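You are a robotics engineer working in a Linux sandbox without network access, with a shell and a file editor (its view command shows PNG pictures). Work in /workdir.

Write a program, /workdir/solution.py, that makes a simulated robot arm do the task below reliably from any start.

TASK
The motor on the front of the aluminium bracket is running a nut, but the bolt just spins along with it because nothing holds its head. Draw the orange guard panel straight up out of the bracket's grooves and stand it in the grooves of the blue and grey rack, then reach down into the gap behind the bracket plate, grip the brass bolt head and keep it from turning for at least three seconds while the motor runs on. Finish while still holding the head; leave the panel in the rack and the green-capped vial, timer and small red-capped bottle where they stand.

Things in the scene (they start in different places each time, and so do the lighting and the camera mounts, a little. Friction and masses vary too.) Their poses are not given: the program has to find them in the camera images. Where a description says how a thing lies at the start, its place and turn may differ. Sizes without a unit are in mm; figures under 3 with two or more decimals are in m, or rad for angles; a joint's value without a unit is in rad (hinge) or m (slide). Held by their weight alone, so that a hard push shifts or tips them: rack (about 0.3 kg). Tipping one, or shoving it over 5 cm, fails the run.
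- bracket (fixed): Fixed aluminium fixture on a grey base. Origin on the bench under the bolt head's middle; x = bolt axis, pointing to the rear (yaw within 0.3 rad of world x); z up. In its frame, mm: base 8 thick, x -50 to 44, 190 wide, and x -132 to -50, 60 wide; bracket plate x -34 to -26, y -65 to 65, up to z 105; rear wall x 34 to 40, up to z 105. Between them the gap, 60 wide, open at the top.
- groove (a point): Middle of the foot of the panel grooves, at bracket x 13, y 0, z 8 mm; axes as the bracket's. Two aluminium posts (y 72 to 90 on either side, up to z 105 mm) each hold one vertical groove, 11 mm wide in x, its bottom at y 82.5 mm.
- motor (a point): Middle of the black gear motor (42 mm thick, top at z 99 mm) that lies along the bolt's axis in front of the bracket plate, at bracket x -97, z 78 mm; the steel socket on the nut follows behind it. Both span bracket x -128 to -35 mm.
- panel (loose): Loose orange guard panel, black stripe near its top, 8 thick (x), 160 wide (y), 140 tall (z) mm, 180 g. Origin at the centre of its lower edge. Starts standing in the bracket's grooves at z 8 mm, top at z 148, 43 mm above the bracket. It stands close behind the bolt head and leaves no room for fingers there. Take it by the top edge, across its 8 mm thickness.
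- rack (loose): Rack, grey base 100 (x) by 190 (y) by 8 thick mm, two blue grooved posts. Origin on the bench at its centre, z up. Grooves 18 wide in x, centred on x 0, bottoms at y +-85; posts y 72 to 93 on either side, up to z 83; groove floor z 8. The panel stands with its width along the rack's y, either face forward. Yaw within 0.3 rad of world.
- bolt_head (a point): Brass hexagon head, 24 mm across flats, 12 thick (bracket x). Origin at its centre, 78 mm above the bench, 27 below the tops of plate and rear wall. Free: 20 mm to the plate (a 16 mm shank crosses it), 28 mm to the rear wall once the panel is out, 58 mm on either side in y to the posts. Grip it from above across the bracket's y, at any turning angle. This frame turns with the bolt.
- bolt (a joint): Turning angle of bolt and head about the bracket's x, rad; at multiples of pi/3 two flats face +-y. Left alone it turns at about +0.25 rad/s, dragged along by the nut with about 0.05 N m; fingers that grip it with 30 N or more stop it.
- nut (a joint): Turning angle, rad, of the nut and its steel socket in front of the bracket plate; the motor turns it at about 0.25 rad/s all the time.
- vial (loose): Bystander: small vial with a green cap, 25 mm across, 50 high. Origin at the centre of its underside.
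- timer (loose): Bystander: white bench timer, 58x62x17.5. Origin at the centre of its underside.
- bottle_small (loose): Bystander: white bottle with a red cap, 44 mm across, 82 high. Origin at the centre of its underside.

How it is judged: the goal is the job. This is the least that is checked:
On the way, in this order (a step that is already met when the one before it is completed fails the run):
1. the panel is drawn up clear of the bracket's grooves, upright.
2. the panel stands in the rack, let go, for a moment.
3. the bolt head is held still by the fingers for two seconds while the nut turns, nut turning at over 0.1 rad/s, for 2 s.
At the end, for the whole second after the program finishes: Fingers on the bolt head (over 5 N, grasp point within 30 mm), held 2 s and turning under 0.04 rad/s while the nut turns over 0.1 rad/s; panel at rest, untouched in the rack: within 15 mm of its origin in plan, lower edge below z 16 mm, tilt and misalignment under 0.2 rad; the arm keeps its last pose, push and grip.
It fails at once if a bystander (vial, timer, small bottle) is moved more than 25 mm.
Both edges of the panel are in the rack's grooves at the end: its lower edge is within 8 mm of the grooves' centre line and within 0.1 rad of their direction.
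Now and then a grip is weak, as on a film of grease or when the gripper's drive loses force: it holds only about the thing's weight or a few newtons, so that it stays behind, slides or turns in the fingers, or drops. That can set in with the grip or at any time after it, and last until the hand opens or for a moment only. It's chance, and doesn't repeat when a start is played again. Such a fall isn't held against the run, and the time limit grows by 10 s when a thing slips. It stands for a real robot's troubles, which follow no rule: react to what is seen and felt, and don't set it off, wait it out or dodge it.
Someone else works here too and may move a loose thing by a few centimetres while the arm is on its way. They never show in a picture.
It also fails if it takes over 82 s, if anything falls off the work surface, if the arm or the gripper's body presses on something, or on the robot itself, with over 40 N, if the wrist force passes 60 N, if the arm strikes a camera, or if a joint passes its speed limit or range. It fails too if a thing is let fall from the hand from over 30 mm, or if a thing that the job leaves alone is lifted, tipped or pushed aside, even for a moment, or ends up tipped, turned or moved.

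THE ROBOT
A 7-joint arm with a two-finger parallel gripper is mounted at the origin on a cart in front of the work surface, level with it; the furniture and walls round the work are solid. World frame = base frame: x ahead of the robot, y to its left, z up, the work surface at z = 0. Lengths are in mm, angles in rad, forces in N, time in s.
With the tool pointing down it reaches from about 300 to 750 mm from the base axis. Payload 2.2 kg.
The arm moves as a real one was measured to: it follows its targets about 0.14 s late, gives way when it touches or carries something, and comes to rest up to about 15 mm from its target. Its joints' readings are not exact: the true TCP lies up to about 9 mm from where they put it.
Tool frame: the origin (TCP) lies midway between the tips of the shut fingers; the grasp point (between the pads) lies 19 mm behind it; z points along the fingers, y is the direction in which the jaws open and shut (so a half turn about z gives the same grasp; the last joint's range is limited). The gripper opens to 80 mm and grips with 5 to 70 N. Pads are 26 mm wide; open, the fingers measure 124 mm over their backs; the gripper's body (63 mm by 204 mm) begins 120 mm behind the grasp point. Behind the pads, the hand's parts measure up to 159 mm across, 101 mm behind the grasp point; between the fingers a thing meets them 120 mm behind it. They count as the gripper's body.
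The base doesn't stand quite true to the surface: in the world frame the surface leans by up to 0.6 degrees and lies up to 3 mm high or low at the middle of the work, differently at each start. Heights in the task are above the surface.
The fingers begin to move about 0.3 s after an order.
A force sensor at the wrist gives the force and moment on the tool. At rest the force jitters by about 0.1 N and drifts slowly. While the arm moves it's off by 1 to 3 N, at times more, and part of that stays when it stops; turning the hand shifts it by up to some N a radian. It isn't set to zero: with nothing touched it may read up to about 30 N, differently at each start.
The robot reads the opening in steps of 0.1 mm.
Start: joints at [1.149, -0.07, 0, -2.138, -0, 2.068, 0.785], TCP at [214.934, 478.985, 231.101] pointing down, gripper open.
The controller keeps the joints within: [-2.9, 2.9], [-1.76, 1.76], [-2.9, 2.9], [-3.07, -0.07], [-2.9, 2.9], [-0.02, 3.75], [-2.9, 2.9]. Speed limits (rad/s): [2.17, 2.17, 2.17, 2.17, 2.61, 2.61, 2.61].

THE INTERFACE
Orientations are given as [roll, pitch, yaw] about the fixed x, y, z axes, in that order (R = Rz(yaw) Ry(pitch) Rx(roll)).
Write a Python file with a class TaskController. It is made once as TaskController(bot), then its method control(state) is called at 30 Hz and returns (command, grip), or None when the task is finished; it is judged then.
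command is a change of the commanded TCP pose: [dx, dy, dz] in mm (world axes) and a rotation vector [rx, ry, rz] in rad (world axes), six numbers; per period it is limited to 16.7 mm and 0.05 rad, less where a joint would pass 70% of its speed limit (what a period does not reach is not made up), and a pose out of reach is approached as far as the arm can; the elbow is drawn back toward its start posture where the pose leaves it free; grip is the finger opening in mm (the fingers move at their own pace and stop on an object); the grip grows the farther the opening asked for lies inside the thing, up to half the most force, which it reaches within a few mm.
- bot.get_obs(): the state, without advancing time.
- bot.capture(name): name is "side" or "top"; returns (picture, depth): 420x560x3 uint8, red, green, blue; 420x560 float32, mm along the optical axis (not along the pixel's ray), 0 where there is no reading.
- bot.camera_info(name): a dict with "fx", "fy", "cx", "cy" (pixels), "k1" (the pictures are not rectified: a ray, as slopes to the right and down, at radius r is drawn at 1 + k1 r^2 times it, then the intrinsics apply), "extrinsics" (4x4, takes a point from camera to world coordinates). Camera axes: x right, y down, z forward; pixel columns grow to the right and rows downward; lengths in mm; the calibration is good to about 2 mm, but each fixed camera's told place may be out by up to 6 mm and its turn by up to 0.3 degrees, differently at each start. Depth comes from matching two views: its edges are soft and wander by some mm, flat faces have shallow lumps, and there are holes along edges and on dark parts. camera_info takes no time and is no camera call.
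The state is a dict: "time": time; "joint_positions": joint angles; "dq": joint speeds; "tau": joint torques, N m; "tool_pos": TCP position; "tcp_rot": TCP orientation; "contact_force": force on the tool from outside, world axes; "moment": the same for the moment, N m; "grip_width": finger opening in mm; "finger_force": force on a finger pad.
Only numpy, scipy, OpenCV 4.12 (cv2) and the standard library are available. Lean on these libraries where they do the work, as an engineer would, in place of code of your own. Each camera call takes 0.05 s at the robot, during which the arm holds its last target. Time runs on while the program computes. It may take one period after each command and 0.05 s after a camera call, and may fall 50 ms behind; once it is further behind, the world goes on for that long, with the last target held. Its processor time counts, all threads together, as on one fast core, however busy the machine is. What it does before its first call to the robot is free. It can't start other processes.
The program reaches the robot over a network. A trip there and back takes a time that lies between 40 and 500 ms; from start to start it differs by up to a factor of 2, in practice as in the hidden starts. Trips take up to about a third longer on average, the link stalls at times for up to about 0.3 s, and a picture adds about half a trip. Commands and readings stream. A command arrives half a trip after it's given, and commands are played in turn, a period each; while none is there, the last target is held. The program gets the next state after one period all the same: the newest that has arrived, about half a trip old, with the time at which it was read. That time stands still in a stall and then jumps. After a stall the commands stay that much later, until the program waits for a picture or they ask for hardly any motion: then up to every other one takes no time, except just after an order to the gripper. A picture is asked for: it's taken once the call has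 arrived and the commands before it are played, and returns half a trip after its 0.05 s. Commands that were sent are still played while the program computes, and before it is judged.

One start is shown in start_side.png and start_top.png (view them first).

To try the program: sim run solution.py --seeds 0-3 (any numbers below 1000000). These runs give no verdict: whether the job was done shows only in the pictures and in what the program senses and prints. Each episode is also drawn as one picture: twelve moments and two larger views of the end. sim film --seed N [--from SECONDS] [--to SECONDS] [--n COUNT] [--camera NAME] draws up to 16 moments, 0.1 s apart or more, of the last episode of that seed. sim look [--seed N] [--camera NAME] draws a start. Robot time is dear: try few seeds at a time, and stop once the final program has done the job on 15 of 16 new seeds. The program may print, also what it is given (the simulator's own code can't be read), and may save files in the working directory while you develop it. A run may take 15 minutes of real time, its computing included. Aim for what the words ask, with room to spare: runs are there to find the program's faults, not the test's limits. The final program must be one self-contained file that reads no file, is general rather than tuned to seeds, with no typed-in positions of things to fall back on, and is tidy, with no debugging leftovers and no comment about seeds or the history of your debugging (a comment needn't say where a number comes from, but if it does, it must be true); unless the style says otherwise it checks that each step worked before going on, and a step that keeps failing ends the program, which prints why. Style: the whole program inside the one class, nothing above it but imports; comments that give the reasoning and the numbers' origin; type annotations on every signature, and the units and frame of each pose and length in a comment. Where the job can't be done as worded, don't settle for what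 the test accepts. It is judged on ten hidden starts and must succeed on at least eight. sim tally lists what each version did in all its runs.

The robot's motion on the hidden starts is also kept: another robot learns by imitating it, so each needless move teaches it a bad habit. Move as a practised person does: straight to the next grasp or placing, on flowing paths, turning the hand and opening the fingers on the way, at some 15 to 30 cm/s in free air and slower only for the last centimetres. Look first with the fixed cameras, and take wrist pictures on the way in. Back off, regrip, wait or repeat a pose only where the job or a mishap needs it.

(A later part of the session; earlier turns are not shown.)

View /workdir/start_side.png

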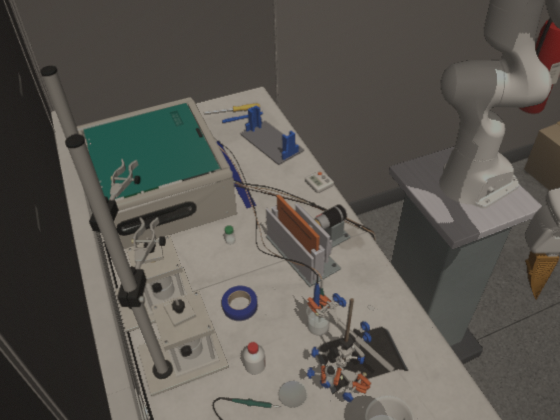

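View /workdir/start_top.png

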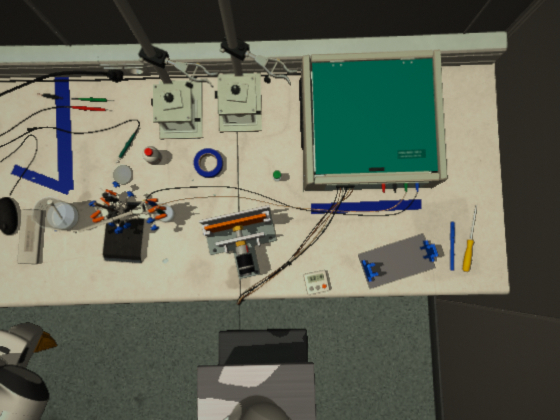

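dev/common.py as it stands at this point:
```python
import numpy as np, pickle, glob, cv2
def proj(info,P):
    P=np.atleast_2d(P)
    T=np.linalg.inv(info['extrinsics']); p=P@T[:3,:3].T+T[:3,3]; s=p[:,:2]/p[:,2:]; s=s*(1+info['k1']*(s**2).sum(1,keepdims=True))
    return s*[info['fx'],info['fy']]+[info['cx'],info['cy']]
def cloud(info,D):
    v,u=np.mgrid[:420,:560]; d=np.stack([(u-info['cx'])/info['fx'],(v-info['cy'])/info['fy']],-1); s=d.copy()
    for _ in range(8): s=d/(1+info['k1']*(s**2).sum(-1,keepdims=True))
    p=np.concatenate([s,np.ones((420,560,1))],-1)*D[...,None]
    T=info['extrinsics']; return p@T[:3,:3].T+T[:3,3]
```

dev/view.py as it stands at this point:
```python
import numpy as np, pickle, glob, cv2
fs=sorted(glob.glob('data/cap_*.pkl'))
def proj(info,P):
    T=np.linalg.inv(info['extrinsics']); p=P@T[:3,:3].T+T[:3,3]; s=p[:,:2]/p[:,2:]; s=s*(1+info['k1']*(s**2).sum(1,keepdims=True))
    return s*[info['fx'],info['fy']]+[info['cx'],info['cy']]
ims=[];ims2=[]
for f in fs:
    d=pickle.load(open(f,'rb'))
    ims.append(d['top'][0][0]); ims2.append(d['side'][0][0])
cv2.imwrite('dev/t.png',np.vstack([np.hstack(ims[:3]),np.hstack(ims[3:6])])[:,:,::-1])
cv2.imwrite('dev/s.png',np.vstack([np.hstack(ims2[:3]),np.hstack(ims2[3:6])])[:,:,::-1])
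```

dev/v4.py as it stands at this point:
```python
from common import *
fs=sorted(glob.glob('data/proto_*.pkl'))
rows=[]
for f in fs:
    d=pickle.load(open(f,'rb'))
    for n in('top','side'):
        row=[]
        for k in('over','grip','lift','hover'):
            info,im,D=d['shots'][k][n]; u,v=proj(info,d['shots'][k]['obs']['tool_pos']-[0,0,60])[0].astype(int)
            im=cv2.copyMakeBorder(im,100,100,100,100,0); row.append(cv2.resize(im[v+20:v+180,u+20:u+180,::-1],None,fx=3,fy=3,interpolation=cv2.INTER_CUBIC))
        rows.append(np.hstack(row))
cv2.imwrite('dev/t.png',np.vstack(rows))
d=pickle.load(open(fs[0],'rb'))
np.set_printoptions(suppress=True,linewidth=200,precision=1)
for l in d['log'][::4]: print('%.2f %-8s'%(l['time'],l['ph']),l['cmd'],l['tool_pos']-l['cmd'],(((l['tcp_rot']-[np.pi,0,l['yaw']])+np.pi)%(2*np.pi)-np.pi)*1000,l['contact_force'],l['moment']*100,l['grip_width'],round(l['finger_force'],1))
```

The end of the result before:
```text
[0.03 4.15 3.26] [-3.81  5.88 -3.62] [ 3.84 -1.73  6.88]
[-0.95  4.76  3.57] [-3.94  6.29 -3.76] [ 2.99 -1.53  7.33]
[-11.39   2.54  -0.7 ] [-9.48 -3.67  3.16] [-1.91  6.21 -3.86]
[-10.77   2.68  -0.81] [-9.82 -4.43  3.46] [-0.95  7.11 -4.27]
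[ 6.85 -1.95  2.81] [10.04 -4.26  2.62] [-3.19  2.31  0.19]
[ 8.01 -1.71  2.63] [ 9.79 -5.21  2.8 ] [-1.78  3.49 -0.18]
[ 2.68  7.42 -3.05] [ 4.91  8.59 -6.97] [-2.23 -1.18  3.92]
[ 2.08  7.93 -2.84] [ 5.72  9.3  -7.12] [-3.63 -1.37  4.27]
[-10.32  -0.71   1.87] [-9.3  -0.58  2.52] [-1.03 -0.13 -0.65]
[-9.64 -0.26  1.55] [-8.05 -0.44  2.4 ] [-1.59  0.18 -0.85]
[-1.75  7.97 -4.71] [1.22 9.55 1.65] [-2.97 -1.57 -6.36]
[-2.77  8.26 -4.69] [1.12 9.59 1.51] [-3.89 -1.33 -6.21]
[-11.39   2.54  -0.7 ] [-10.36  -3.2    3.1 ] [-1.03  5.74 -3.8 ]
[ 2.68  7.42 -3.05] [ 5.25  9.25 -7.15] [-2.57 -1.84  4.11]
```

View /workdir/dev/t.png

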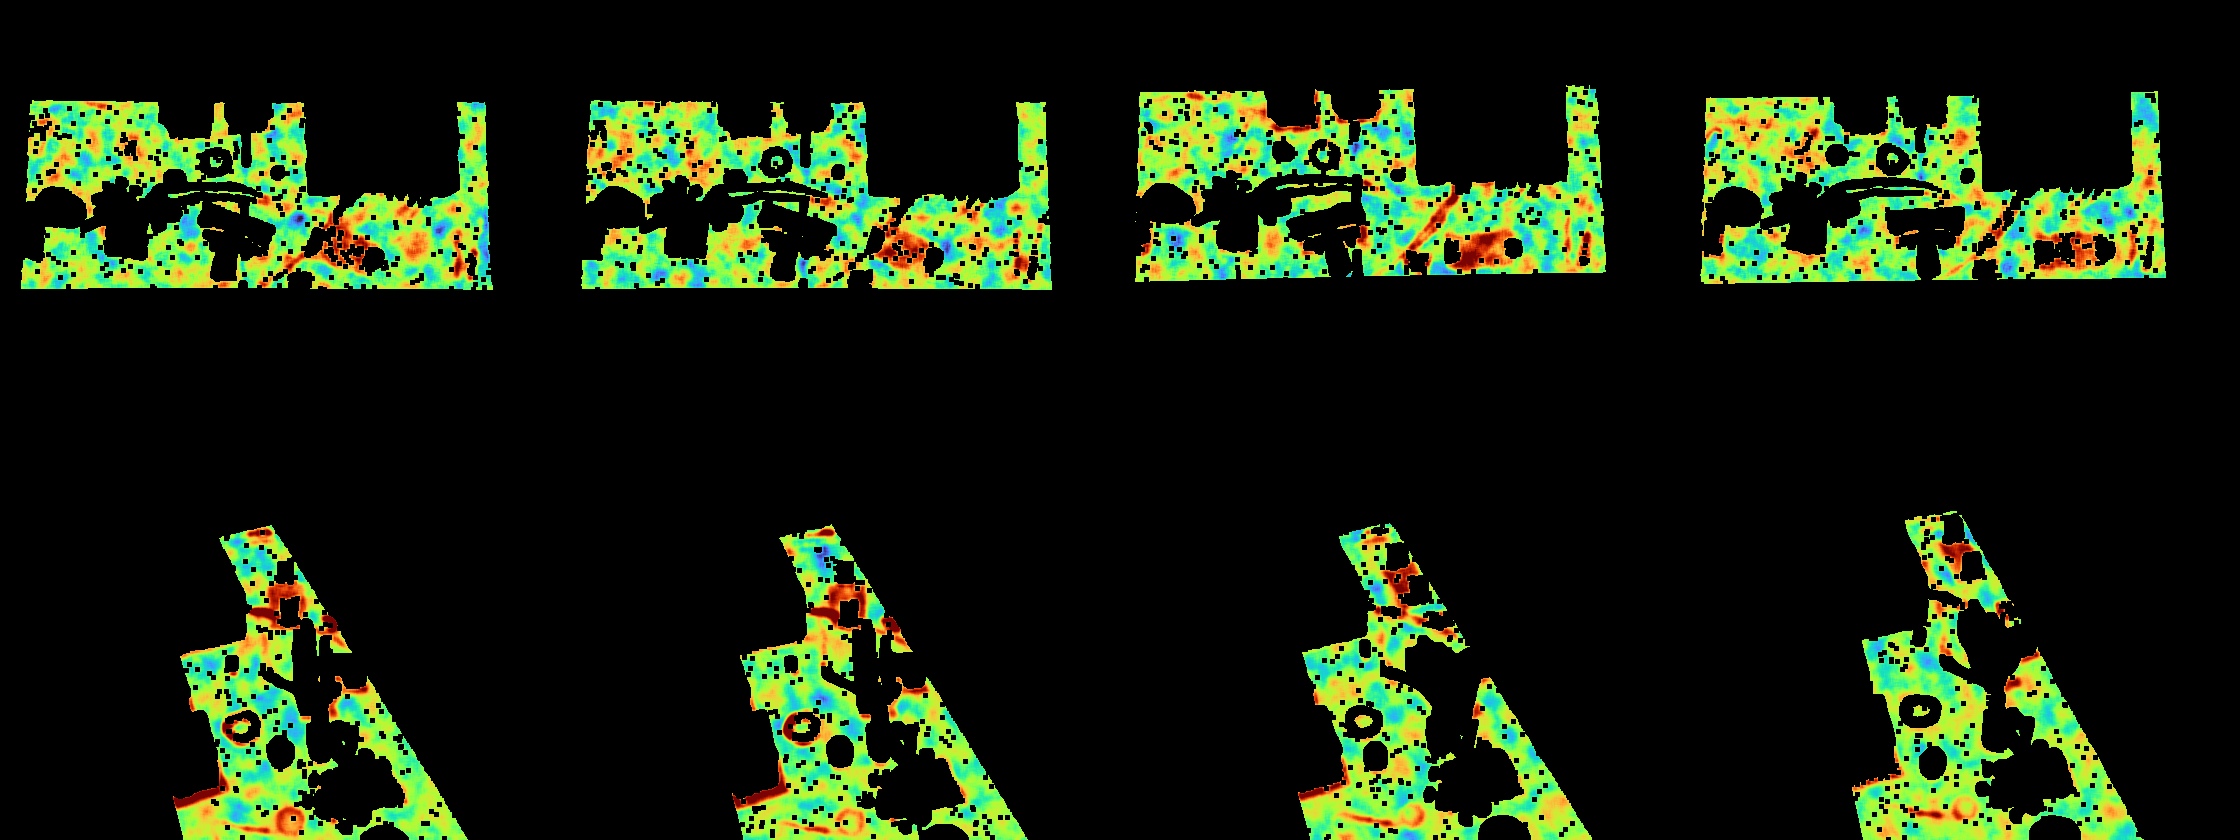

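```bash
cd /workdir; cat > solution.py <<'E'
import itertools
from collections import deque
from typing import Any, Callable, Generator, Optional, Sequence

import cv2
import numpy as np
from scipy.optimize import least_squares
from scipy.spatial.transform import Rotation


class TaskController:
    """Moves the guard panel from the bracket to the rack, then holds the bolt head.

    Lengths are in mm, angles in rad, forces in N, times in s. A pose is
    [x, y, z, roll, pitch, yaw] in the bench frame unless a comment says otherwise.
      bench frame: the world frame, tilted and raised so that the surface is z = 0.
      hand frame:  the tool frame turned half round its x, so that roll = pitch = 0
                   points the fingers down. Origin at the fingertips, jaws along y.
      panel frame: origin in the middle of the panel's TOP edge, where it is held.
      rack frame, bracket frame: as in the task.

    The cameras and the joint readings are each out by more than the rack's 5 mm of
    play, so the panel is lined up with the rack in one side picture that shows both,
    where those errors cancel. The job is a generator that yields once per period.
    """

    PERIOD = 1 / 30
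    TRIES = 4

    # Sizes from the task, mm; heights are above the bench.
    PANEL_HEIGHT = 140.0
    PANEL_TOP = 148.0        # standing in the bracket or in the rack
    RACK_TOP = 83.0
    GROOVE_X = 13.0          # the bracket's grooves, behind the bolt head
    BOLT_Z = 78.0
    PAD_TO_TIP = 19.0

    # Heights of the fingertips above the bench, mm.
    GRASP_Z = 117.0          # 31 of the panel in the jaws, 12 above the rear wall
    TRAVEL_Z = 195.0         # empty hand, well over the standing panel

    # Rises of the panel from where it stands, mm.
    LIFT = 160.0             # 97 clears the posts; the rest allows for sag and slip
    HOVER = 97.0             # lower edge 22 above the rack's posts

    FAST = 280.0             # mm/s, in free air
    NEAR = 150.0             # mm/s, in and out of the fixtures
    INSERT = 80.0            # mm/s, down the grooves of the light rack

    BUMP = 12.0              # N, well over the wrist sensor's error in motion
    TOUCH = 5.0              # N, just over that error in a slow, straight move
    FIRM = 30.0              # N, the grip that stops the bolt

    def __init__(self, bot: Any) -> None:
        self.bot = bot
        self.state = bot.get_obs()
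        self.cameras = {name: dict(bot.camera_info(name)) for name in ("top", "side")}
        self.bench = np.eye(4)       # bench frame to world frame
        self.white: dict[str, np.ndarray] = {}   # per camera, gains that grey the bench
        self.grip = 80.0             # opening asked for, mm
        self.goal = np.zeros(6)      # pose at which the hand should be now
        self.bias = np.zeros(6)      # added to the goal to cancel friction and sag
        self.sent = np.zeros(6)      # pose last commanded
        self.history: deque = deque(maxlen=18)   # (goal, sent) of the last 0.6 s
        self.servo = True            # whether the bias is being learnt
        self.home = np.zeros(6)      # pose of the panel in the bracket, as seen
        self.rack = np.zeros(6)      # pose of the rack, as last seen
        self.bolt = np.zeros(6)      # pose of the hand on the bolt head
        self.in_hand = np.eye(4)     # panel frame to hand frame
        self.job = self.run()

    def control(self, state: dict) -> Optional[tuple[np.ndarray, float]]:
        fresh = state["time"] > self.state["time"]
        if fresh:
            self.state = state
        try:
            next(self.job)
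        except StopIteration:
            return None
        except RuntimeError as reason:
            print(f"Stopped: {reason}.")
            return None
        if fresh and self.servo:
            self.learn_bias()
        pose = self.goal + self.bias
        old, new = self.bench @ self.matrix(self.sent), self.bench @ self.matrix(pose)
        turn = Rotation.from_matrix(new[:3, :3] @ old[:3, :3].T).as_rotvec()
        self.sent = pose
        self.history.append((self.goal.copy(), pose))
        return np.r_[new[:3, 3] - old[:3, 3], turn], self.grip

    # ------------------------------------------------------------------ the job

    def run(self) -> Generator[None, None, None]:
        self.survey()
        for attempt in range(self.TRIES):
            if (yield from self.take_panel(attempt)) and (yield from self.stand_panel()):
                break
            if self.panel_stands_in_rack():
                break
        else:
            raise RuntimeError("the panel could not be drawn out and kept in the hand")
        yield from self.let_go()
        yield from self.hold_bolt()
        print("Done: the panel stands in the rack and the bolt head is held still.")

    def take_panel(self, attempt: int) -> Generator[None, None, bool]:
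        """Grips the panel's top edge in the bracket; tells whether it is held firmly."""
        # 52 leaves 22 a side, more than camera and arm errors together. After a
        # mishap the hand opens farther and stays a little higher above the rear wall.
        self.grip = 52.0 + 6.0 * attempt
        grasp = np.r_[self.home[:2], self.GRASP_Z + 2.0 * attempt, 0, 0, self.home[5] + np.pi / 2]
        legs = [(grasp, self.NEAR, 0.35)]
        if attempt == 0:
            legs.insert(0, (self.at_height(grasp, self.TRAVEL_Z), self.FAST, 0.0))
        else:
            yield from self.until(lambda: self.state["grip_width"] > 45, 1.5)
            if self.panel_showing(self.look("side"), self.home) < 0.6:
                raise RuntimeError("the panel fell and stands in neither bracket nor rack")
        if not (yield from self.move(legs, self.BUMP)):
            yield from self.back_off(15.0)
            return False

        # While the fingers close, see whether the rack has been moved meanwhile.
        self.grip = 0.0
        yield
        self.find_rack(self.look("top"), self.rack)
        if not (yield from self.close()) or not self.holding_panel():
            return False

        # The compliant arm has been pulled onto the panel, so its readings now give
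        # the panel's place across its thickness, and with it that of the bolt head.
        hand = self.hand()
        across = np.array([np.cos(self.home[5]), np.sin(self.home[5]), 0.0])
        top = self.home[:3] + across * ((hand[:3] - self.home[:3]) @ across)
        self.in_hand = np.linalg.inv(self.matrix(hand)) @ self.matrix(
            np.r_[top, 0, -hand[3], hand[5] - np.pi / 2])
        # 2 mm to the rear of the head, since the plate is nearer than the rear wall.
        head = top - (self.GROOVE_X - 2.0) * across
        self.bolt = np.r_[head[:2], self.BOLT_Z - self.PAD_TO_TIP, 0, 0, self.home[5]]
        return True

    def stand_panel(self) -> Generator[None, None, bool]:
        """Draws the panel out and stands it in the rack; False if it left the hand."""
        def lost() -> bool:
            return not self.holding_panel()

        legs = [(self.at_height(self.goal, self.goal[2] + self.LIFT), 200.0, 0.0),
                (self.over_rack(self.LIFT), self.FAST, 0.35),
                (self.over_rack(self.HOVER), self.NEAR, 0.55)]
        if not (yield from self.move(legs, self.BUMP, lost)) and not lost():
            yield from self.back_off(0.0)
            if np.linalg.norm(self.hand()[:2] - self.rack[:2]) > 30:
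                raise RuntimeError("the panel caught on something on its way to the rack")
            yield from self.back_off(25.0)

        for _ in range(self.TRIES):
            yield from self.settle()
            if lost():
                return False
            self.sight_panel_and_rack()
            # Line up first, then down to 3 mm below the floor so that it really stands.
            free = self.state["contact_force"][2]
            rise = max(self.panel()[2] - self.PANEL_TOP, self.HOVER - 10.0)
            legs = [(self.over_rack(rise), 100.0, 0.0), (self.over_rack(-3.0), self.INSERT, 0.15)]
            yield from self.move(legs, self.TOUCH, lost, axes=[2])
            yield from self.settle(lambda: self.state["contact_force"][2] - free > self.TOUCH)
            if lost():
                return False
            # Stopped by the posts' tops, the panel's height is known by touch.
            on_posts = (self.state["contact_force"][2] - free > self.TOUCH
                        and self.panel()[2] - self.PANEL_HEIGHT > self.RACK_TOP - 10.0)
            self.servo = False
            self.sight_panel_and_rack(self.RACK_TOP + self.PANEL_HEIGHT if on_posts else None)
            if self.seated(self.panel()):
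                return True
            print("The panel missed the rack's grooves; lining it up again.")
            yield from self.back_off(self.PANEL_TOP + self.HOVER - self.panel()[2])
        raise RuntimeError("the panel would not go into the rack's grooves")

    def let_go(self) -> Generator[None, None, None]:
        self.servo = False
        self.grip = 60.0     # also the opening for the head: 16 mm to spare on each side
        if not (yield from self.until(lambda: self.state["grip_width"] > 12, 2.0)):
            raise RuntimeError("the fingers did not open")
        self.restart_here()

    def hold_bolt(self) -> Generator[None, None, None]:
        """Goes to the bolt head, and grips it until it has stood still long enough."""
        above = self.at_height(self.bolt, self.TRAVEL_Z)
        legs = [(self.at_height(self.goal, max(self.goal[2], self.TRAVEL_Z)), 200.0, 0.0),
                (above, self.FAST, 0.3), (self.bolt, self.NEAR, 0.3)]
        for _ in range(self.TRIES + 2):
            if legs and not (yield from self.move(legs, self.BUMP)):
                self.grip = 72.0     # the most that keeps the fingers' backs off the posts
                yield from self.back_off(20.0)
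                legs = [(self.bolt, self.INSERT, 0.0)]
                continue
            legs = []
            self.grip = 0.0
            yield
            if not self.panel_stands_in_rack("top"):
                raise RuntimeError("the panel no longer stands in the rack")
            if (yield from self.close()) and (yield from self.head_stays_still()):
                return
            print("The grip does not hold the bolt head; gripping it again.")
            self.grip = 42.0
            yield from self.until(lambda: self.state["grip_width"] > 34, 1.5)
        raise RuntimeError("the bolt head could not be held still")

    def head_stays_still(self) -> Generator[None, None, bool]:
        """True after 3.5 s of a firm grip at one opening.

        A turning hexagon works the jaws between 24 mm (flats) and 27.7 (corners). Even
        over a corner that is 0.3 mm in little more than a second. The head may first
        turn on until its flats meet the pads, which takes up to 2 s.
        """
        self.servo = False
        start = since = firm = self.state["time"]
        width = self.state["grip_width"]
        while self.state["time"] - since < 3.5:
            yield
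            now = self.state["time"]
            if self.state["finger_force"] >= self.FIRM:
                firm = now
            if firm < now or abs(self.state["grip_width"] - width) > 0.3:
                since, width = now, self.state["grip_width"]
            # Under 19 mm the pads are on the 16 mm shank or on nothing.
            if now - firm > 0.4 or since - start > 2.5 or not 19 < width < 30:
                return False
        return True

    def holding_panel(self) -> bool:
        """The 8 mm panel reads about 6 mm between the soft pads."""
        return 3.5 < self.state["grip_width"] < 11.0

    def panel(self) -> np.ndarray:
        """Pose of the held panel."""
        return self.pose_of(self.matrix(self.hand()) @ self.in_hand)

    def over_rack(self, rise: float) -> np.ndarray:
        """Pose of the hand that has the panel `rise` mm above its seat in the rack."""
        panel = self.at_height(self.rack, self.PANEL_TOP + rise)
        return self.pose_of(self.matrix(panel) @ np.linalg.inv(self.in_hand))

    def seated(self, panel: np.ndarray) -> bool:
        """Whether a panel at this pose has its lower corners at the foot of the grooves."""
        corners = np.array([[0, y, -self.PANEL_HEIGHT] for y in (-80, 80)])
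        x, y, z = self.apply(np.linalg.inv(self.matrix(self.rack)) @ self.matrix(panel), corners).T
        # A panel beside the posts would have x over 19 mm; one on top of them, z 83 mm.
        return bool(abs(x).max() < 9 and abs(y.mean()) < 12 and z.max() < 22)

    # ------------------------------------------------------------------- motion

    def move(self, legs: Sequence[tuple[np.ndarray, float, float]], limit: float,
             stop: Optional[Callable[[], bool]] = None,
             axes: Sequence[int] = (0, 1, 2)) -> Generator[None, None, bool]:
        """Runs through legs of (hand pose, speed in mm/s, lead in s) in one flow.

        Each leg starts `lead` before the last one ends, which rounds the corner.
        Returns False as soon as `stop` is true or the wrist force along the given
        world axes has changed by `limit` N.
        """
        steps, start = np.zeros((0, 6)), self.goal
        for pose, speed, lead in legs:
            change = pose - start
            # 1 rad counts as 220 mm, which keeps the wrist to half its speed limit.
            length = max(np.linalg.norm(change[:3]), 220 * np.linalg.norm(change[3:]))
            ramp = max(speed / 500, 0.25)    # s, for a mean acceleration of 0.5 m/s^2
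            times = np.arange(0.5, (length / speed + ramp) / self.PERIOD) * self.PERIOD
            pace = np.sin(np.pi / 2 * np.minimum(np.minimum(times, times[::-1]) / ramp, 1)) ** 2
            first = max(len(steps) - round(lead / self.PERIOD), 0)
            steps = np.pad(steps, ((0, max(first + len(pace) - len(steps), 0)), (0, 0)))
            steps[first:first + len(pace)] += np.outer(pace / pace.sum(), change)
            start = pose
        self.servo = True
        free = np.array(self.state["contact_force"])
        for step in steps:
            push = np.linalg.norm((self.state["contact_force"] - free)[list(axes)])
            if push > limit or (stop and stop()):
                return False
            self.goal = self.goal + step
            yield
        return True

    def until(self, done: Callable[[], bool], timeout: float) -> Generator[None, None, bool]:
        for _ in range(round(timeout / self.PERIOD)):
            if done():
                return True
            yield
        return done()

    def settle(self, stop: Optional[Callable[[], bool]] = None) -> Generator[None, None, None]:
        """Lets the lagging arm catch up to within 3 mm of its goal."""
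        def done() -> bool:
            return np.linalg.norm((self.hand() - self.goal)[:3]) < 3 or bool(stop and stop())
        yield from self.until(done, 0.8)

    def close(self) -> Generator[None, None, bool]:
        """Waits for the closing fingers to grip firmly, and lets the thing centre the hand."""
        yield from self.until(lambda: self.state["finger_force"] > 0.5, 2.0)
        self.servo = False
        firm = yield from self.until(lambda: self.state["finger_force"] >= self.FIRM, 0.7)
        self.restart_here()
        return firm

    def back_off(self, rise: float) -> Generator[None, None, None]:
        """Ends a push and raises the hand by `rise` mm from where it really is."""
        self.servo = False
        yield from self.until(lambda: abs(self.state["dq"]).max() < 0.05, 0.5)
        self.restart_here()
        up = self.at_height(self.goal, self.goal[2] + max(rise, 0.0))
        yield from self.move([(up, self.NEAR, 0.0)], np.inf)

    def restart_here(self) -> None:
        """Makes the present pose the goal, so that the arm stops straining."""
        self.goal = self.hand()
        self.history.extend([(self.goal, self.goal + self.bias)] * self.history.maxlen)

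    def learn_bias(self) -> None:
        """Cancels the offset that joint friction and load put between command and arm.

        The reading is compared with the command it answers. That is about 9 periods
        old (arm lag plus network), but the delay varies, so the past goal nearest to
        the reading is preferred. In fast motion the offset is mostly lag: learn less.
        """
        goals, sent = np.array(self.history).transpose(1, 0, 2)
        hand = self.hand()
        age = np.arange(len(goals), 0, -1)
        then = np.argmin(((goals - hand)[:, :3] ** 2).sum(1) + (1.5 * (age - 9)) ** 2)
        speed = np.linalg.norm((goals[-5] - goals[-13])[:3]) / (8 * self.PERIOD)
        gain = 0.13 / (1 + (speed / 130) ** 2)
        most = np.array([20, 20, 20, 0.04, 0.04, 0.04])    # mm and rad: the arm's worst
        self.bias = np.clip(self.bias + gain * (sent[then] - hand - self.bias), -most, most)

    def hand(self) -> np.ndarray:
        """Pose of the hand, from the joint readings."""
        tool = self.matrix(np.r_[self.state["tool_pos"], self.state["tcp_rot"]])
        return self.pose_of(np.linalg.inv(self.bench) @ tool @ np.diag([1, -1, -1, 1]))

    # ------------------------------------------------------------------- seeing

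    def survey(self) -> None:
        """Levels the cameras on the bench and finds the panel and the rack."""
        shots = {name: self.bot.capture(name) for name in self.cameras}
        self.level_cameras(shots)
        top, side = (self.colours(name, *shots[name]) for name in ("top", "side"))
        self.home = self.detect_panel(top)
        self.rack = from_top = self.detect_rack(top)
        if not self.find_rack(side, from_top):
            raise RuntimeError("the side camera does not see the rack")
        # The cameras' errors are independent: make them agree by meeting half way.
        half = (self.rack - from_top)[:2] / 2
        self.cameras["top"]["extrinsics"][:2, 3] += half
        self.cameras["side"]["extrinsics"][:2, 3] -= half
        self.home[:2] += half
        self.rack = (self.rack + from_top) / 2
        self.restart_here()
        self.sent = self.goal

    def level_cameras(self, shots: dict[str, tuple[np.ndarray, np.ndarray]]) -> None:
        """Fits the bench plane in each depth picture; puts the cameras in the bench frame.

        What the two planes share is the bench's lean; the rest is camera error.
        """
        normals, heights = {}, {}    # world frame; each camera's height over its plane, mm
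        for name, (picture, depth) in shots.items():
            rows, cols = np.mgrid[0:depth.shape[0]:4, 0:depth.shape[1]:4].reshape(2, -1)
            points = self.points(name, rows, cols, depth[rows, cols])
            # Near z = 0 and beyond the arm's inner reach, which leaves out the cart.
            flat = (abs(points[:, 2]) < 20) & (points[:, 0] > 300) & (points[:, 0] < 900)
            terms, z = np.c_[points[flat, :2], np.ones(flat.sum())], points[flat, 2]
            a, b, c = least_squares(lambda p: terms @ p - z, np.zeros(3), lambda p: terms.copy(),
                                    loss="cauchy", f_scale=4.0, x_scale="jac").x
            normals[name] = np.array([-a, -b, 1]) / np.linalg.norm([a, b, 1])
            heights[name] = normals[name] @ (self.cameras[name]["extrinsics"][:3, 3] - [0, 0, c])
            grey = np.median(picture[rows[flat], cols[flat]], axis=0)
            self.white[name] = (grey.mean() / grey).astype(np.float32)
        up = np.mean(list(normals.values()), axis=0)
        self.bench[:3, :3] = Rotation.align_vectors([up], [[0, 0, 1]])[0].as_matrix()
        self.bench[2, 3] = np.mean([up @ camera["extrinsics"][:3, 3] - heights[name]
                                    for name, camera in self.cameras.items()])
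        for name, camera in self.cameras.items():
            told = np.array(camera["extrinsics"])
            told[:3, :3] = Rotation.align_vectors([up], [normals[name]])[0].as_matrix() @ told[:3, :3]
            camera["extrinsics"] = np.linalg.inv(self.bench) @ told
            camera["extrinsics"][2, 3] = heights[name]

    def look(self, name: str) -> dict:
        """Takes a picture, and the state that goes with it."""
        shot = self.bot.capture(name)
        self.state = self.bot.get_obs()
        self.history.extend([self.history[-1]] * 6)    # the target was held for some 0.2 s
        return self.colours(name, *shot)

    def colours(self, name: str, picture: np.ndarray, depth: np.ndarray) -> dict:
        """For each pixel, the share of it that is orange, blue, and amber (fingers, brass)."""
        red, green, blue = cv2.split(picture.astype(np.float32) * self.white[name])
        total = red + blue + 10
        # Where green lies between the other two: a hue that mixing with grey leaves alone.
        hue = (green - np.minimum(red, blue)) / np.maximum(abs(red - blue), 1)

        def share(chroma: np.ndarray) -> np.ndarray:
            chroma = np.maximum(chroma - 0.07 * total, 0)    # the greys are faintly tinted
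            # Saturation finds the shaded faces; edge pixels are a fraction of the
            # strongest colour beside them.
            strongest = np.maximum(cv2.dilate(chroma, np.ones((5, 5))), 25)
            inside = np.clip((chroma / total - 0.15) / 0.1, 0, 1)
            return np.maximum(inside, chroma / strongest)

        # The panel's hue is about 0.35, the fingers' 0.6. From above, the panel's brightly
        # lit edge reaches 0.5, and the fingers are hidden under the hand.
        amber = hue > (0.6 if name == "top" else 0.49)
        warm = share(red - blue)
        return {"name": name, "depth": depth, "orange": warm * ~amber, "amber": warm * amber,
                "blue": share(blue - red)}

    def blobs(self, view: dict, colour: str, low: float, high: float) -> list[np.ndarray]:
        """Plan points (mm, bench frame) of each patch of a colour whose top is low to high mm up.

        The depth is too rough to place the pixels: they are put on the plane z = high - 20.
        """
        mask = cv2.morphologyEx((view[colour] > 0.6).astype(np.uint8), cv2.MORPH_CLOSE, np.ones((3, 3)))
        _, labels, stats, _ = cv2.connectedComponentsWithStats(mask)
        eye = self.cameras[view["name"]]["extrinsics"][:3, 3]
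        rows, cols = np.nonzero(mask)
        depth, labels = view["depth"][rows, cols], labels[rows, cols]
        rays = self.points(view["name"], rows, cols, np.ones(len(rows))) - eye
        heights = eye[2] + rays[:, 2] * depth
        plan = eye[:2] + rays[:, :2] * (high - 20 - eye[2]) / rays[:, 2:]
        found = []
        for label in np.flatnonzero(stats[:, cv2.CC_STAT_AREA] >= 25):
            seen = heights[(labels == label) & (depth > 0)]
            if len(seen) >= 5 and low < np.percentile(seen, 85) < high:
                found.append(plan[labels == label])
        return found

    def detect_panel(self, top: dict) -> np.ndarray:
        """Pose of the panel in the bracket: a long orange strip, about 148 mm up."""
        fits = []
        for plan in self.blobs(top, "orange", 90, self.PANEL_TOP + 20):
            along = np.linalg.svd(plan - plan.mean(0), full_matrices=False)[2][0]
            if 120 < np.ptp(plan @ along) < 200:
                guess = np.r_[plan.mean(0), self.PANEL_TOP, 0, 0, np.arctan(-along[0] / along[1])]
                fits.append(self.fit(top, "orange", self.guarded_panel_model(), guess,
                                     [30, 30, 0, 0, 0, 0.3], 20))
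        return self.best(fits, "panel")

    def detect_rack(self, top: dict) -> np.ndarray:
        """Pose of the rack: two blue posts some 170 mm apart, roughly along y."""
        posts = [plan.mean(0) for plan in self.blobs(top, "blue", 35, self.RACK_TOP + 20)]
        fits = []
        for one, other in itertools.combinations(posts, 2):
            dx, dy = one - other
            if 140 < np.hypot(dx, dy) < 200 and abs(dx) < 0.6 * abs(dy):
                guess = np.r_[(one + other) / 2, 0, 0, 0, np.arctan(-dx / dy)]
                fits.append(self.fit(top, "blue", self.rack_model(), guess, [30, 30, 0, 0, 0, 0.3], 30))
        return self.best(fits, "rack")

    def best(self, fits: list[dict], thing: str) -> np.ndarray:
        """Pose of the fit that matches its picture best."""
        if not fits or max(fit["match"] for fit in fits) < 0.6:
            raise RuntimeError(f"the {thing} was not found in the top picture")
        return max(fits, key=lambda fit: fit["match"])["pose"]

    def find_rack(self, view: dict, guess: np.ndarray) -> bool:
        """Updates the rack's pose if it shows within 70 mm of the pose guessed."""
        fit = self.fit(view, "blue", self.rack_model(), guess, [50, 50, 0, 0, 0, 0.1], 70)
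        if fit["match"] > 0.65:
            self.rack = fit["pose"]
        return fit["match"] > 0.65

    def sight_panel_and_rack(self, top_z: Optional[float] = None) -> None:
        """Updates the rack's pose and the panel's pose in the hand from one side picture.

        One view cannot tell a panel that is lower from one that is nearer. Normally
        the height is known, from the arm's rise or as `top_z` (mm, bench frame) by
        touch. If the picture does not bear that out, the panel has slid or turned in
        the fingers, and then it is its place along the top edge that is known.
        """
        side = self.look("side")
        if not self.find_rack(side, self.rack):
            raise RuntimeError("the rack is no longer to be seen where it was")
        guess = self.panel()
        if top_z is not None:
            guess[2] = top_z
        fit = self.fit(side, "orange", self.panel_model(), guess, [6, 4, 0.7, 0.008, 0.008, 0.008], 20)
        if fit["match"] < 0.8 or abs(fit["pose"] - guess)[1] > 12:
            slid = self.fit(side, "orange", self.panel_model(), guess, [6, 2, 50, 0.2, 0.008, 0.008], 90)
            fit = min(fit, slid, key=lambda candidate: candidate["cost"])
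        if fit["match"] < 0.55:
            raise RuntimeError("the panel is not to be seen in the hand")
        self.in_hand = np.linalg.inv(self.matrix(self.hand())) @ self.matrix(fit["pose"])

    def panel_stands_in_rack(self, name: str = "side") -> bool:
        """Whether a panel that is out of the hand is seen standing in the rack."""
        view = self.look(name)
        self.find_rack(view, self.rack)
        guess = self.at_height(self.rack, self.PANEL_TOP)
        # It may lean by 0.13 rad in the wide grooves.
        fit = self.fit(view, "orange", self.panel_model(), guess, [8, 4, 0, 0, 0.1, 0.03], 15)
        return fit["match"] > 0.55 and self.seated(fit["pose"])

    def panel_showing(self, view: dict, pose: np.ndarray) -> float:
        """Share of the panel's top 43 mm, at this pose, that is orange or behind a finger."""
        strip = self.render(view["name"], [(self.box((-4, 4), (-80, 80), (-43, 0)), 255)], pose,
                            (0, 0, *view["depth"].shape[::-1]))
        return float((strip * (view["orange"] + view["amber"])).sum() / strip.sum())

    def fit(self, view: dict, colour: str, model: list[tuple[np.ndarray, int]], guess: np.ndarray,
            spread: Sequence[float], reach: float) -> dict:
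        """Fits a model's outline to a colour, within `reach` mm of the pose guessed.

        `spread` is how far each part of the pose may be expected to be from the guess
        (mm and rad; 0 fixes it). Pixels of the other colours may hide the thing, so
        they count neither way. Returns the pose, its cost, and the match (0 to 1).
        """
        name, spread = view["name"], np.array(spread, float)
        corners = self.apply(self.matrix(guess), np.vstack([box for box, _ in model]))
        pixels = self.project(name, corners)
        camera = self.cameras[name]
        scale = camera["fx"] / np.linalg.norm(guess[:3] - camera["extrinsics"][:3, 3])    # pixels/mm
        margin = int(reach * scale) + 3
        size = view["depth"].shape[::-1]
        u0, v0 = np.clip(pixels.min(0).astype(int) - margin, 0, np.subtract(size, 2 * margin + 2))
        u1, v1 = np.clip(pixels.max(0).astype(int) + margin, [u0 + 2 * margin + 2, v0 + 2 * margin + 2], size)
        window = (u0, v0, u1, v1)
        seen = view[colour][v0:v1, u0:u1]
        others = sum(view[other][v0:v1, u0:u1] for other in ("orange", "amber", "blue") if other != colour)
        weight = np.clip(1 - 2 * others, 0, 1)

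        # Start from the best shift of the outline across the picture, reached by the
        # likeliest change of position.
        shape = self.render(name, model, guess, window)[margin:-margin, margin:-margin]
        score = cv2.matchTemplate(weight * (2 * seen - 1), shape, cv2.TM_CCORR)
        shift = np.array(cv2.minMaxLoc(score)[3]) - margin
        centre = corners.mean(0)
        slope = (self.project(name, centre + np.diag(spread[:3])) - self.project(name, centre[None])).T
        start = np.r_[np.linalg.pinv(slope) @ shift * spread[:3], 0, 0, 0]

        free = spread > 0
        probes = np.diag([1, 1, 1, 0.01, 0.01, 0.01])[free]    # a third of a pixel each

        def pose_at(x: np.ndarray) -> np.ndarray:
            return guess + x @ probes

        def errors(x: np.ndarray) -> np.ndarray:
            wrong = weight * (self.render(name, model, pose_at(x), window) - seen)
            # A change of one spread costs about as much as an outline a third of a pixel out.
            return np.r_[cv2.GaussianBlur(wrong, (0, 0), 0.8).ravel(), 2 * (x @ probes)[free] / spread[free]]

        def slopes(x: np.ndarray) -> np.ndarray:
            return np.array([(errors(x + step) - errors(x - step)) / 2 for step in np.eye(len(x))]).T

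        result = least_squares(errors, start[free], slopes, method="lm", max_nfev=8, ftol=1e-3)
        shape = self.render(name, model, pose_at(result.x), window)
        near = weight * cv2.dilate(shape, np.ones((5, 5)))
        # Overlap over union; a thing that is mostly hidden does not count as matched.
        union = max((near * np.maximum(shape, seen)).sum(), 0.4 * shape.sum(), 1.0)
        return {"pose": pose_at(result.x), "cost": result.cost,
                "match": (near * np.minimum(shape, seen)).sum() / union}

    def render(self, name: str, model: list[tuple[np.ndarray, int]], pose: np.ndarray,
               window: tuple[int, int, int, int]) -> np.ndarray:
        """Share of each pixel in a window (left, top, right, bottom) that the model covers."""
        u0, v0, u1, v1 = window
        fine = np.zeros((4 * (v1 - v0), 4 * (u1 - u0)), np.uint8)    # 4 x 4 samples a pixel
        pixels = self.project(name, self.apply(self.matrix(pose), np.vstack([box for box, _ in model])))
        corners = np.round(((pixels - [u0, v0]) * 4 + 1.5) * 16).astype(np.int32).reshape(-1, 8, 2)
        for box, (_, paint) in zip(corners, model):
            cv2.fillConvexPoly(fine, cv2.convexHull(box), paint, shift=4)
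        return cv2.resize(fine, (u1 - u0, v1 - v0), interpolation=cv2.INTER_AREA) / np.float32(255)

    # ------------------------------------------------------------------- models
    # Lists of (box, paint), painted in turn: 255 is the thing, 0 something that hides it.

    def panel_model(self) -> list[tuple[np.ndarray, int]]:
        """The panel; mm, panel frame."""
        return [(self.box((-4, 4), (-80, 80), (-140, 0)), 255)]

    def guarded_panel_model(self) -> list[tuple[np.ndarray, int]]:
        """The panel from above, its ends partly hidden by the bracket's posts; mm, panel frame."""
        posts = [(self.box(x, (side * y, side * 90), (-140, -43)), 0)
                 for side in (-1, 1) for x, y in (((-11, -5.5), 72), ((-11, 11), 82.5))]
        return self.panel_model() + posts + [(self.box((-4, 4), (-80, 80), (-43, 0)), 255)]

    def rack_model(self) -> list[tuple[np.ndarray, int]]:
        """The blue posts; mm, rack frame. Outer widths and feet were measured in pictures."""
        parts = (((-15, 15), 85, 83), ((-15, -9), 72, 83), ((9, 15), 72, 83), ((-28, 28), 85, 32))
        return [(self.box(x, (side * y, side * 93), (8, z)), 255) for side in (-1, 1) for x, y, z in parts]

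    # ----------------------------------------------------------------- geometry

    def project(self, name: str, points: np.ndarray) -> np.ndarray:
        """Pixels (column, row) of points given in mm, bench frame."""
        camera = self.cameras[name]
        local = (points - camera["extrinsics"][:3, 3]) @ camera["extrinsics"][:3, :3]
        slopes = local[:, :2] / local[:, 2:]
        slopes *= 1 + camera["k1"] * (slopes ** 2).sum(1, keepdims=True)
        return slopes * [camera["fx"], camera["fy"]] + [camera["cx"], camera["cy"]]

    def points(self, name: str, rows: np.ndarray, cols: np.ndarray, depth: np.ndarray) -> np.ndarray:
        """Points (mm, in the frame of the camera's extrinsics) of pixels at these depths."""
        camera = self.cameras[name]
        lens = np.array([[camera["fx"], 0, camera["cx"]], [0, camera["fy"], camera["cy"]], [0, 0, 1]])
        slopes = cv2.undistortPoints(np.c_[cols, rows].astype(float)[:, None], lens,
                                     np.array([camera["k1"], 0, 0, 0]))[:, 0]
        return self.apply(camera["extrinsics"], np.c_[slopes, np.ones(len(rows))] * depth[:, None])

    @staticmethod
    def box(x: tuple[float, float], y: tuple[float, float], z: tuple[float, float]) -> np.ndarray:
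        return np.array(list(itertools.product(x, y, z)), float)

    @staticmethod
    def at_height(pose: np.ndarray, z: float) -> np.ndarray:
        return np.r_[pose[:2], z, pose[3:]]

    @staticmethod
    def matrix(pose: np.ndarray) -> np.ndarray:
        matrix = np.eye(4)
        matrix[:3, :3], matrix[:3, 3] = Rotation.from_euler("xyz", pose[3:]).as_matrix(), pose[:3]
        return matrix

    @staticmethod
    def pose_of(matrix: np.ndarray) -> np.ndarray:
        return np.r_[matrix[:3, 3], Rotation.from_matrix(matrix[:3, :3]).as_euler("xyz")]

    @staticmethod
    def apply(matrix: np.ndarray, points: np.ndarray) -> np.ndarray:
        return points @ matrix[:3, :3].T + matrix[:3, 3]
E
cat > dev/off.py <<'E'
import sys,time; sys.path.insert(0,'.')
from common import *
from solution import TaskController as TC
np.set_printoptions(suppress=True,linewidth=200,precision=3)
class Bot:
    def __init__(s,sh,obs): s.sh=sh; s.obs=obs
    def get_obs(s): return s.obs
    def camera_info(s,n): return s.sh[n][0]
    def capture(s,n): return s.sh[n][1:]
class T(TC):
    def fit(s,v,c,m,g,sp,r):
        t=time.time(); f=super().fit(v,c,m,g,sp,r); print('   ',v['name'],c,f['pose'],'d',f['pose']-g,'cost %.1f match %.2f  %.0f ms'%(f['cost'],f['match'],1e3*(time.time()-t))); return f
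for f in sorted(glob.glob('data/cap_*.pkl')):
    d=pickle.load(open(f,'rb')); c=T(Bot({n:(d[n+'_info'],*d[n][0]) for n in('top','side')},d['obs'])); t=time.time(); c.survey(); print(time.time()-t, c.panel_showing(c.look('side'),c.home))
for f in sorted(glob.glob('data/proto_*.pkl')):
    S=pickle.load(open(f,'rb'))['shots']; b=Bot(S['start'],S['start']['obs']); c=T(b); c.survey()
    b.sh=S['grip']; b.obs=S['grip']['obs']; c.find_rack(c.look('top'),c.rack); print('showing',c.panel_showing(c.look('side'),c.home)); hand=c.hand(); print('hand',hand,'home',c.home)
    across = np.array([np.cos(c.home[5]), np.sin(c.home[5]), 0.0])
    top = c.home[:3] + across * ((hand[:3] - c.home[:3]) @ across)
    c.in_hand = np.linalg.inv(c.matrix(hand)) @ c.matrix(np.r_[top, 0, -hand[3], hand[5] - np.pi / 2]); print(c.pose_of(c.in_hand))
    b.sh=S['hover']; b.obs=S['hover']['obs']; c.sight_panel_and_rack()
E
python3 dev/off.py
```

```text
    top orange [525.518  56.674 148.      0.      0.     -0.294] d [4.232 1.257 0.    0.    0.    0.005] cost 1.7 match 0.92  7 ms
    top blue [ 468.965 -235.459    0.       0.       0.      -0.308] d [ 2.613 -4.866  0.     0.     0.    -0.001] cost 3.7 match 0.86  5 ms
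    side blue [ 466.435 -234.532    0.       0.       0.      -0.297] d [-2.53   0.927  0.     0.     0.     0.011] cost 93.8 match 0.91  9 ms
0.059264183044433594 0.932221531867981
    top orange [511.167 113.019 148.      0.      0.      0.272] d [5.162 4.791 0.    0.    0.    0.01 ] cost 4.1 match 0.93  6 ms
    top blue [562.099 344.147   0.      0.      0.     -0.358] d [4.51  3.412 0.    0.    0.    0.042] cost 181.2 match 0.21  11 ms
    top blue [ 433.11  -302.309    0.       0.       0.       0.018] d [ 1.389 -6.611  0.     0.     0.    -0.004] cost 5.3 match 0.85  6 ms
    side blue [ 434.381 -299.122    0.       0.       0.       0.018] d [ 1.271  3.187  0.     0.     0.    -0.001] cost 117.8 match 0.92  12 ms
0.0677180290222168 0.9436118602752686
    top orange [521.429  13.504 148.      0.      0.      0.052] d [4.668 1.458 0.    0.    0.    0.002] cost 1.6 match 0.93  7 ms
    top blue [ 443.746 -384.656    0.       0.       0.       0.011] d [ 1.736 -8.087  0.     0.     0.    -0.003] cost 3.3 match 0.87  5 ms
    side blue [ 442.126 -372.687    0.       0.       0.       0.011] d [-1.619 11.969  0.     0.     0.     0.   ] cost 109.3 match 0.91  9 ms
0.05291581153869629 0.9109030961990356
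    top orange [500.403 107.608 148.      0.      0.     -0.242] d [3.344 2.75  0.    0.    0.    0.006] cost 1.4 match 0.91  7 ms
    top blue [ 433.091 -389.078    0.       0.       0.      -0.213] d [ 1.301 -8.613  0.     0.     0.    -0.004] cost 2.6 match 0.89  8 ms
    side blue [ 437.2   -382.548    0.       0.       0.      -0.206] d [4.108 6.53  0.    0.    0.    0.008] cost 61.7 match 0.91  8 ms
0.060195207595825195 0.94403475522995
    top orange [533.654  41.586 148.      0.      0.     -0.256] d [4.913 1.968 0.    0.    0.    0.005] cost 3.0 match 0.91  6 ms
    top blue [ 417.735 -213.017    0.       0.       0.      -0.025] d [ 0.614 -3.996  0.     0.     0.     0.001] cost 4.0 match 0.81  7 ms
    side blue [ 425.643 -215.64     0.       0.       0.      -0.013] d [ 7.908 -2.623  0.     0.     0.     0.012] cost 40.5 match 0.72  10 ms
0.05904507637023926 0.7282068133354187
    top orange [540.672  98.497 148.      0.      0.     -0.129] d [6.084 3.166 0.    0.    0.    0.008] cost 2.3 match 0.92  5 ms
    top blue [ 465.53  -184.781    0.       0.       0.      -0.164] d [ 2.639 -3.218  0.     0.     0.    -0.003] cost 2.7 match 0.85  9 ms
    side blue [ 466.434 -182.832    0.       0.       0.      -0.157] d [0.903 1.949 0.    0.    0.    0.007] cost 67.5 match 0.87  8 ms
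0.058066368103027344 0.9182729721069336
    top orange [510.154 113.64  148.      0.      0.      0.272] d [5.162 4.791 0.    0.    0.    0.01 ] cost 4.1 match 0.93  6 ms
    top blue [561.086 344.768   0.      0.      0.     -0.358] d [4.51  3.412 0.    0.    0.    0.042] cost 181.2 match 0.21  13 ms
    top blue [ 432.097 -301.688    0.       0.       0.       0.018] d [ 1.389 -6.611  0.     0.     0.    -0.004] cost 5.3 match 0.85  6 ms
    side blue [ 434.9   -299.766    0.       0.       0.       0.018] d [ 2.803  1.923  0.     0.     0.    -0.001] cost 117.5 match 0.93  9 ms
    top blue [ 433.378 -300.711    0.       0.       0.       0.02 ] d [-0.121  0.016  0.     0.     0.     0.002] cost 5.2 match 0.84  11 ms
showing 0.9066545963287354
hand [513.456 111.041 119.036  -0.013   0.014   1.833] home [511.556 114.602 148.      0.      0.      0.272]
[ 3.526 -0.336 29.015  0.014  0.026 -1.571]
    side blue [ 433.346 -300.675    0.       0.       0.       0.02 ] d [-0.032  0.035  0.     0.     0.    -0.   ] cost 122.7 match 0.91  6 ms
    side orange [ 431.773 -293.977  244.682    0.004    0.029    0.031] d [ 0.06  -2.113  0.044 -0.001 -0.002 -0.005] cost 8.1 match 0.94  10 ms
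    top orange [500.945 107.974 148.      0.      0.     -0.242] d [3.344 2.75  0.    0.    0.    0.006] cost 1.3 match 0.91  7 ms
    top blue [ 433.634 -388.712    0.       0.       0.      -0.213] d [ 1.301 -8.613  0.     0.     0.    -0.004] cost 2.6 match 0.89  8 ms
    side blue [ 436.758 -383.209    0.       0.       0.      -0.205] d [3.124 5.503 0.    0.    0.    0.008] cost 61.9 match 0.92  7 ms
    top blue [ 435.226 -385.964    0.       0.       0.      -0.213] d [ 0.03  -0.004  0.     0.     0.    -0.004] cost 72.6 match 0.89  8 ms
showing 0.9762593507766724
hand [496.304  96.069 120.673   0.008   0.028   1.328] home [502.507 110.725 148.      0.      0.     -0.242]
[14.941  0.237 27.757  0.028 -0.016 -1.571]
    side blue [ 435.055 -386.446    0.       0.       0.      -0.208] d [-0.171 -0.481  0.     0.     0.     0.005] cost 67.7 match 0.87  6 ms
    side orange [ 441.518 -374.751  251.2      0.019   -0.      -0.215] d [ 5.247 -1.607  0.032 -0.     0.002 -0.002] cost 5.9 match 0.90  6 ms
```

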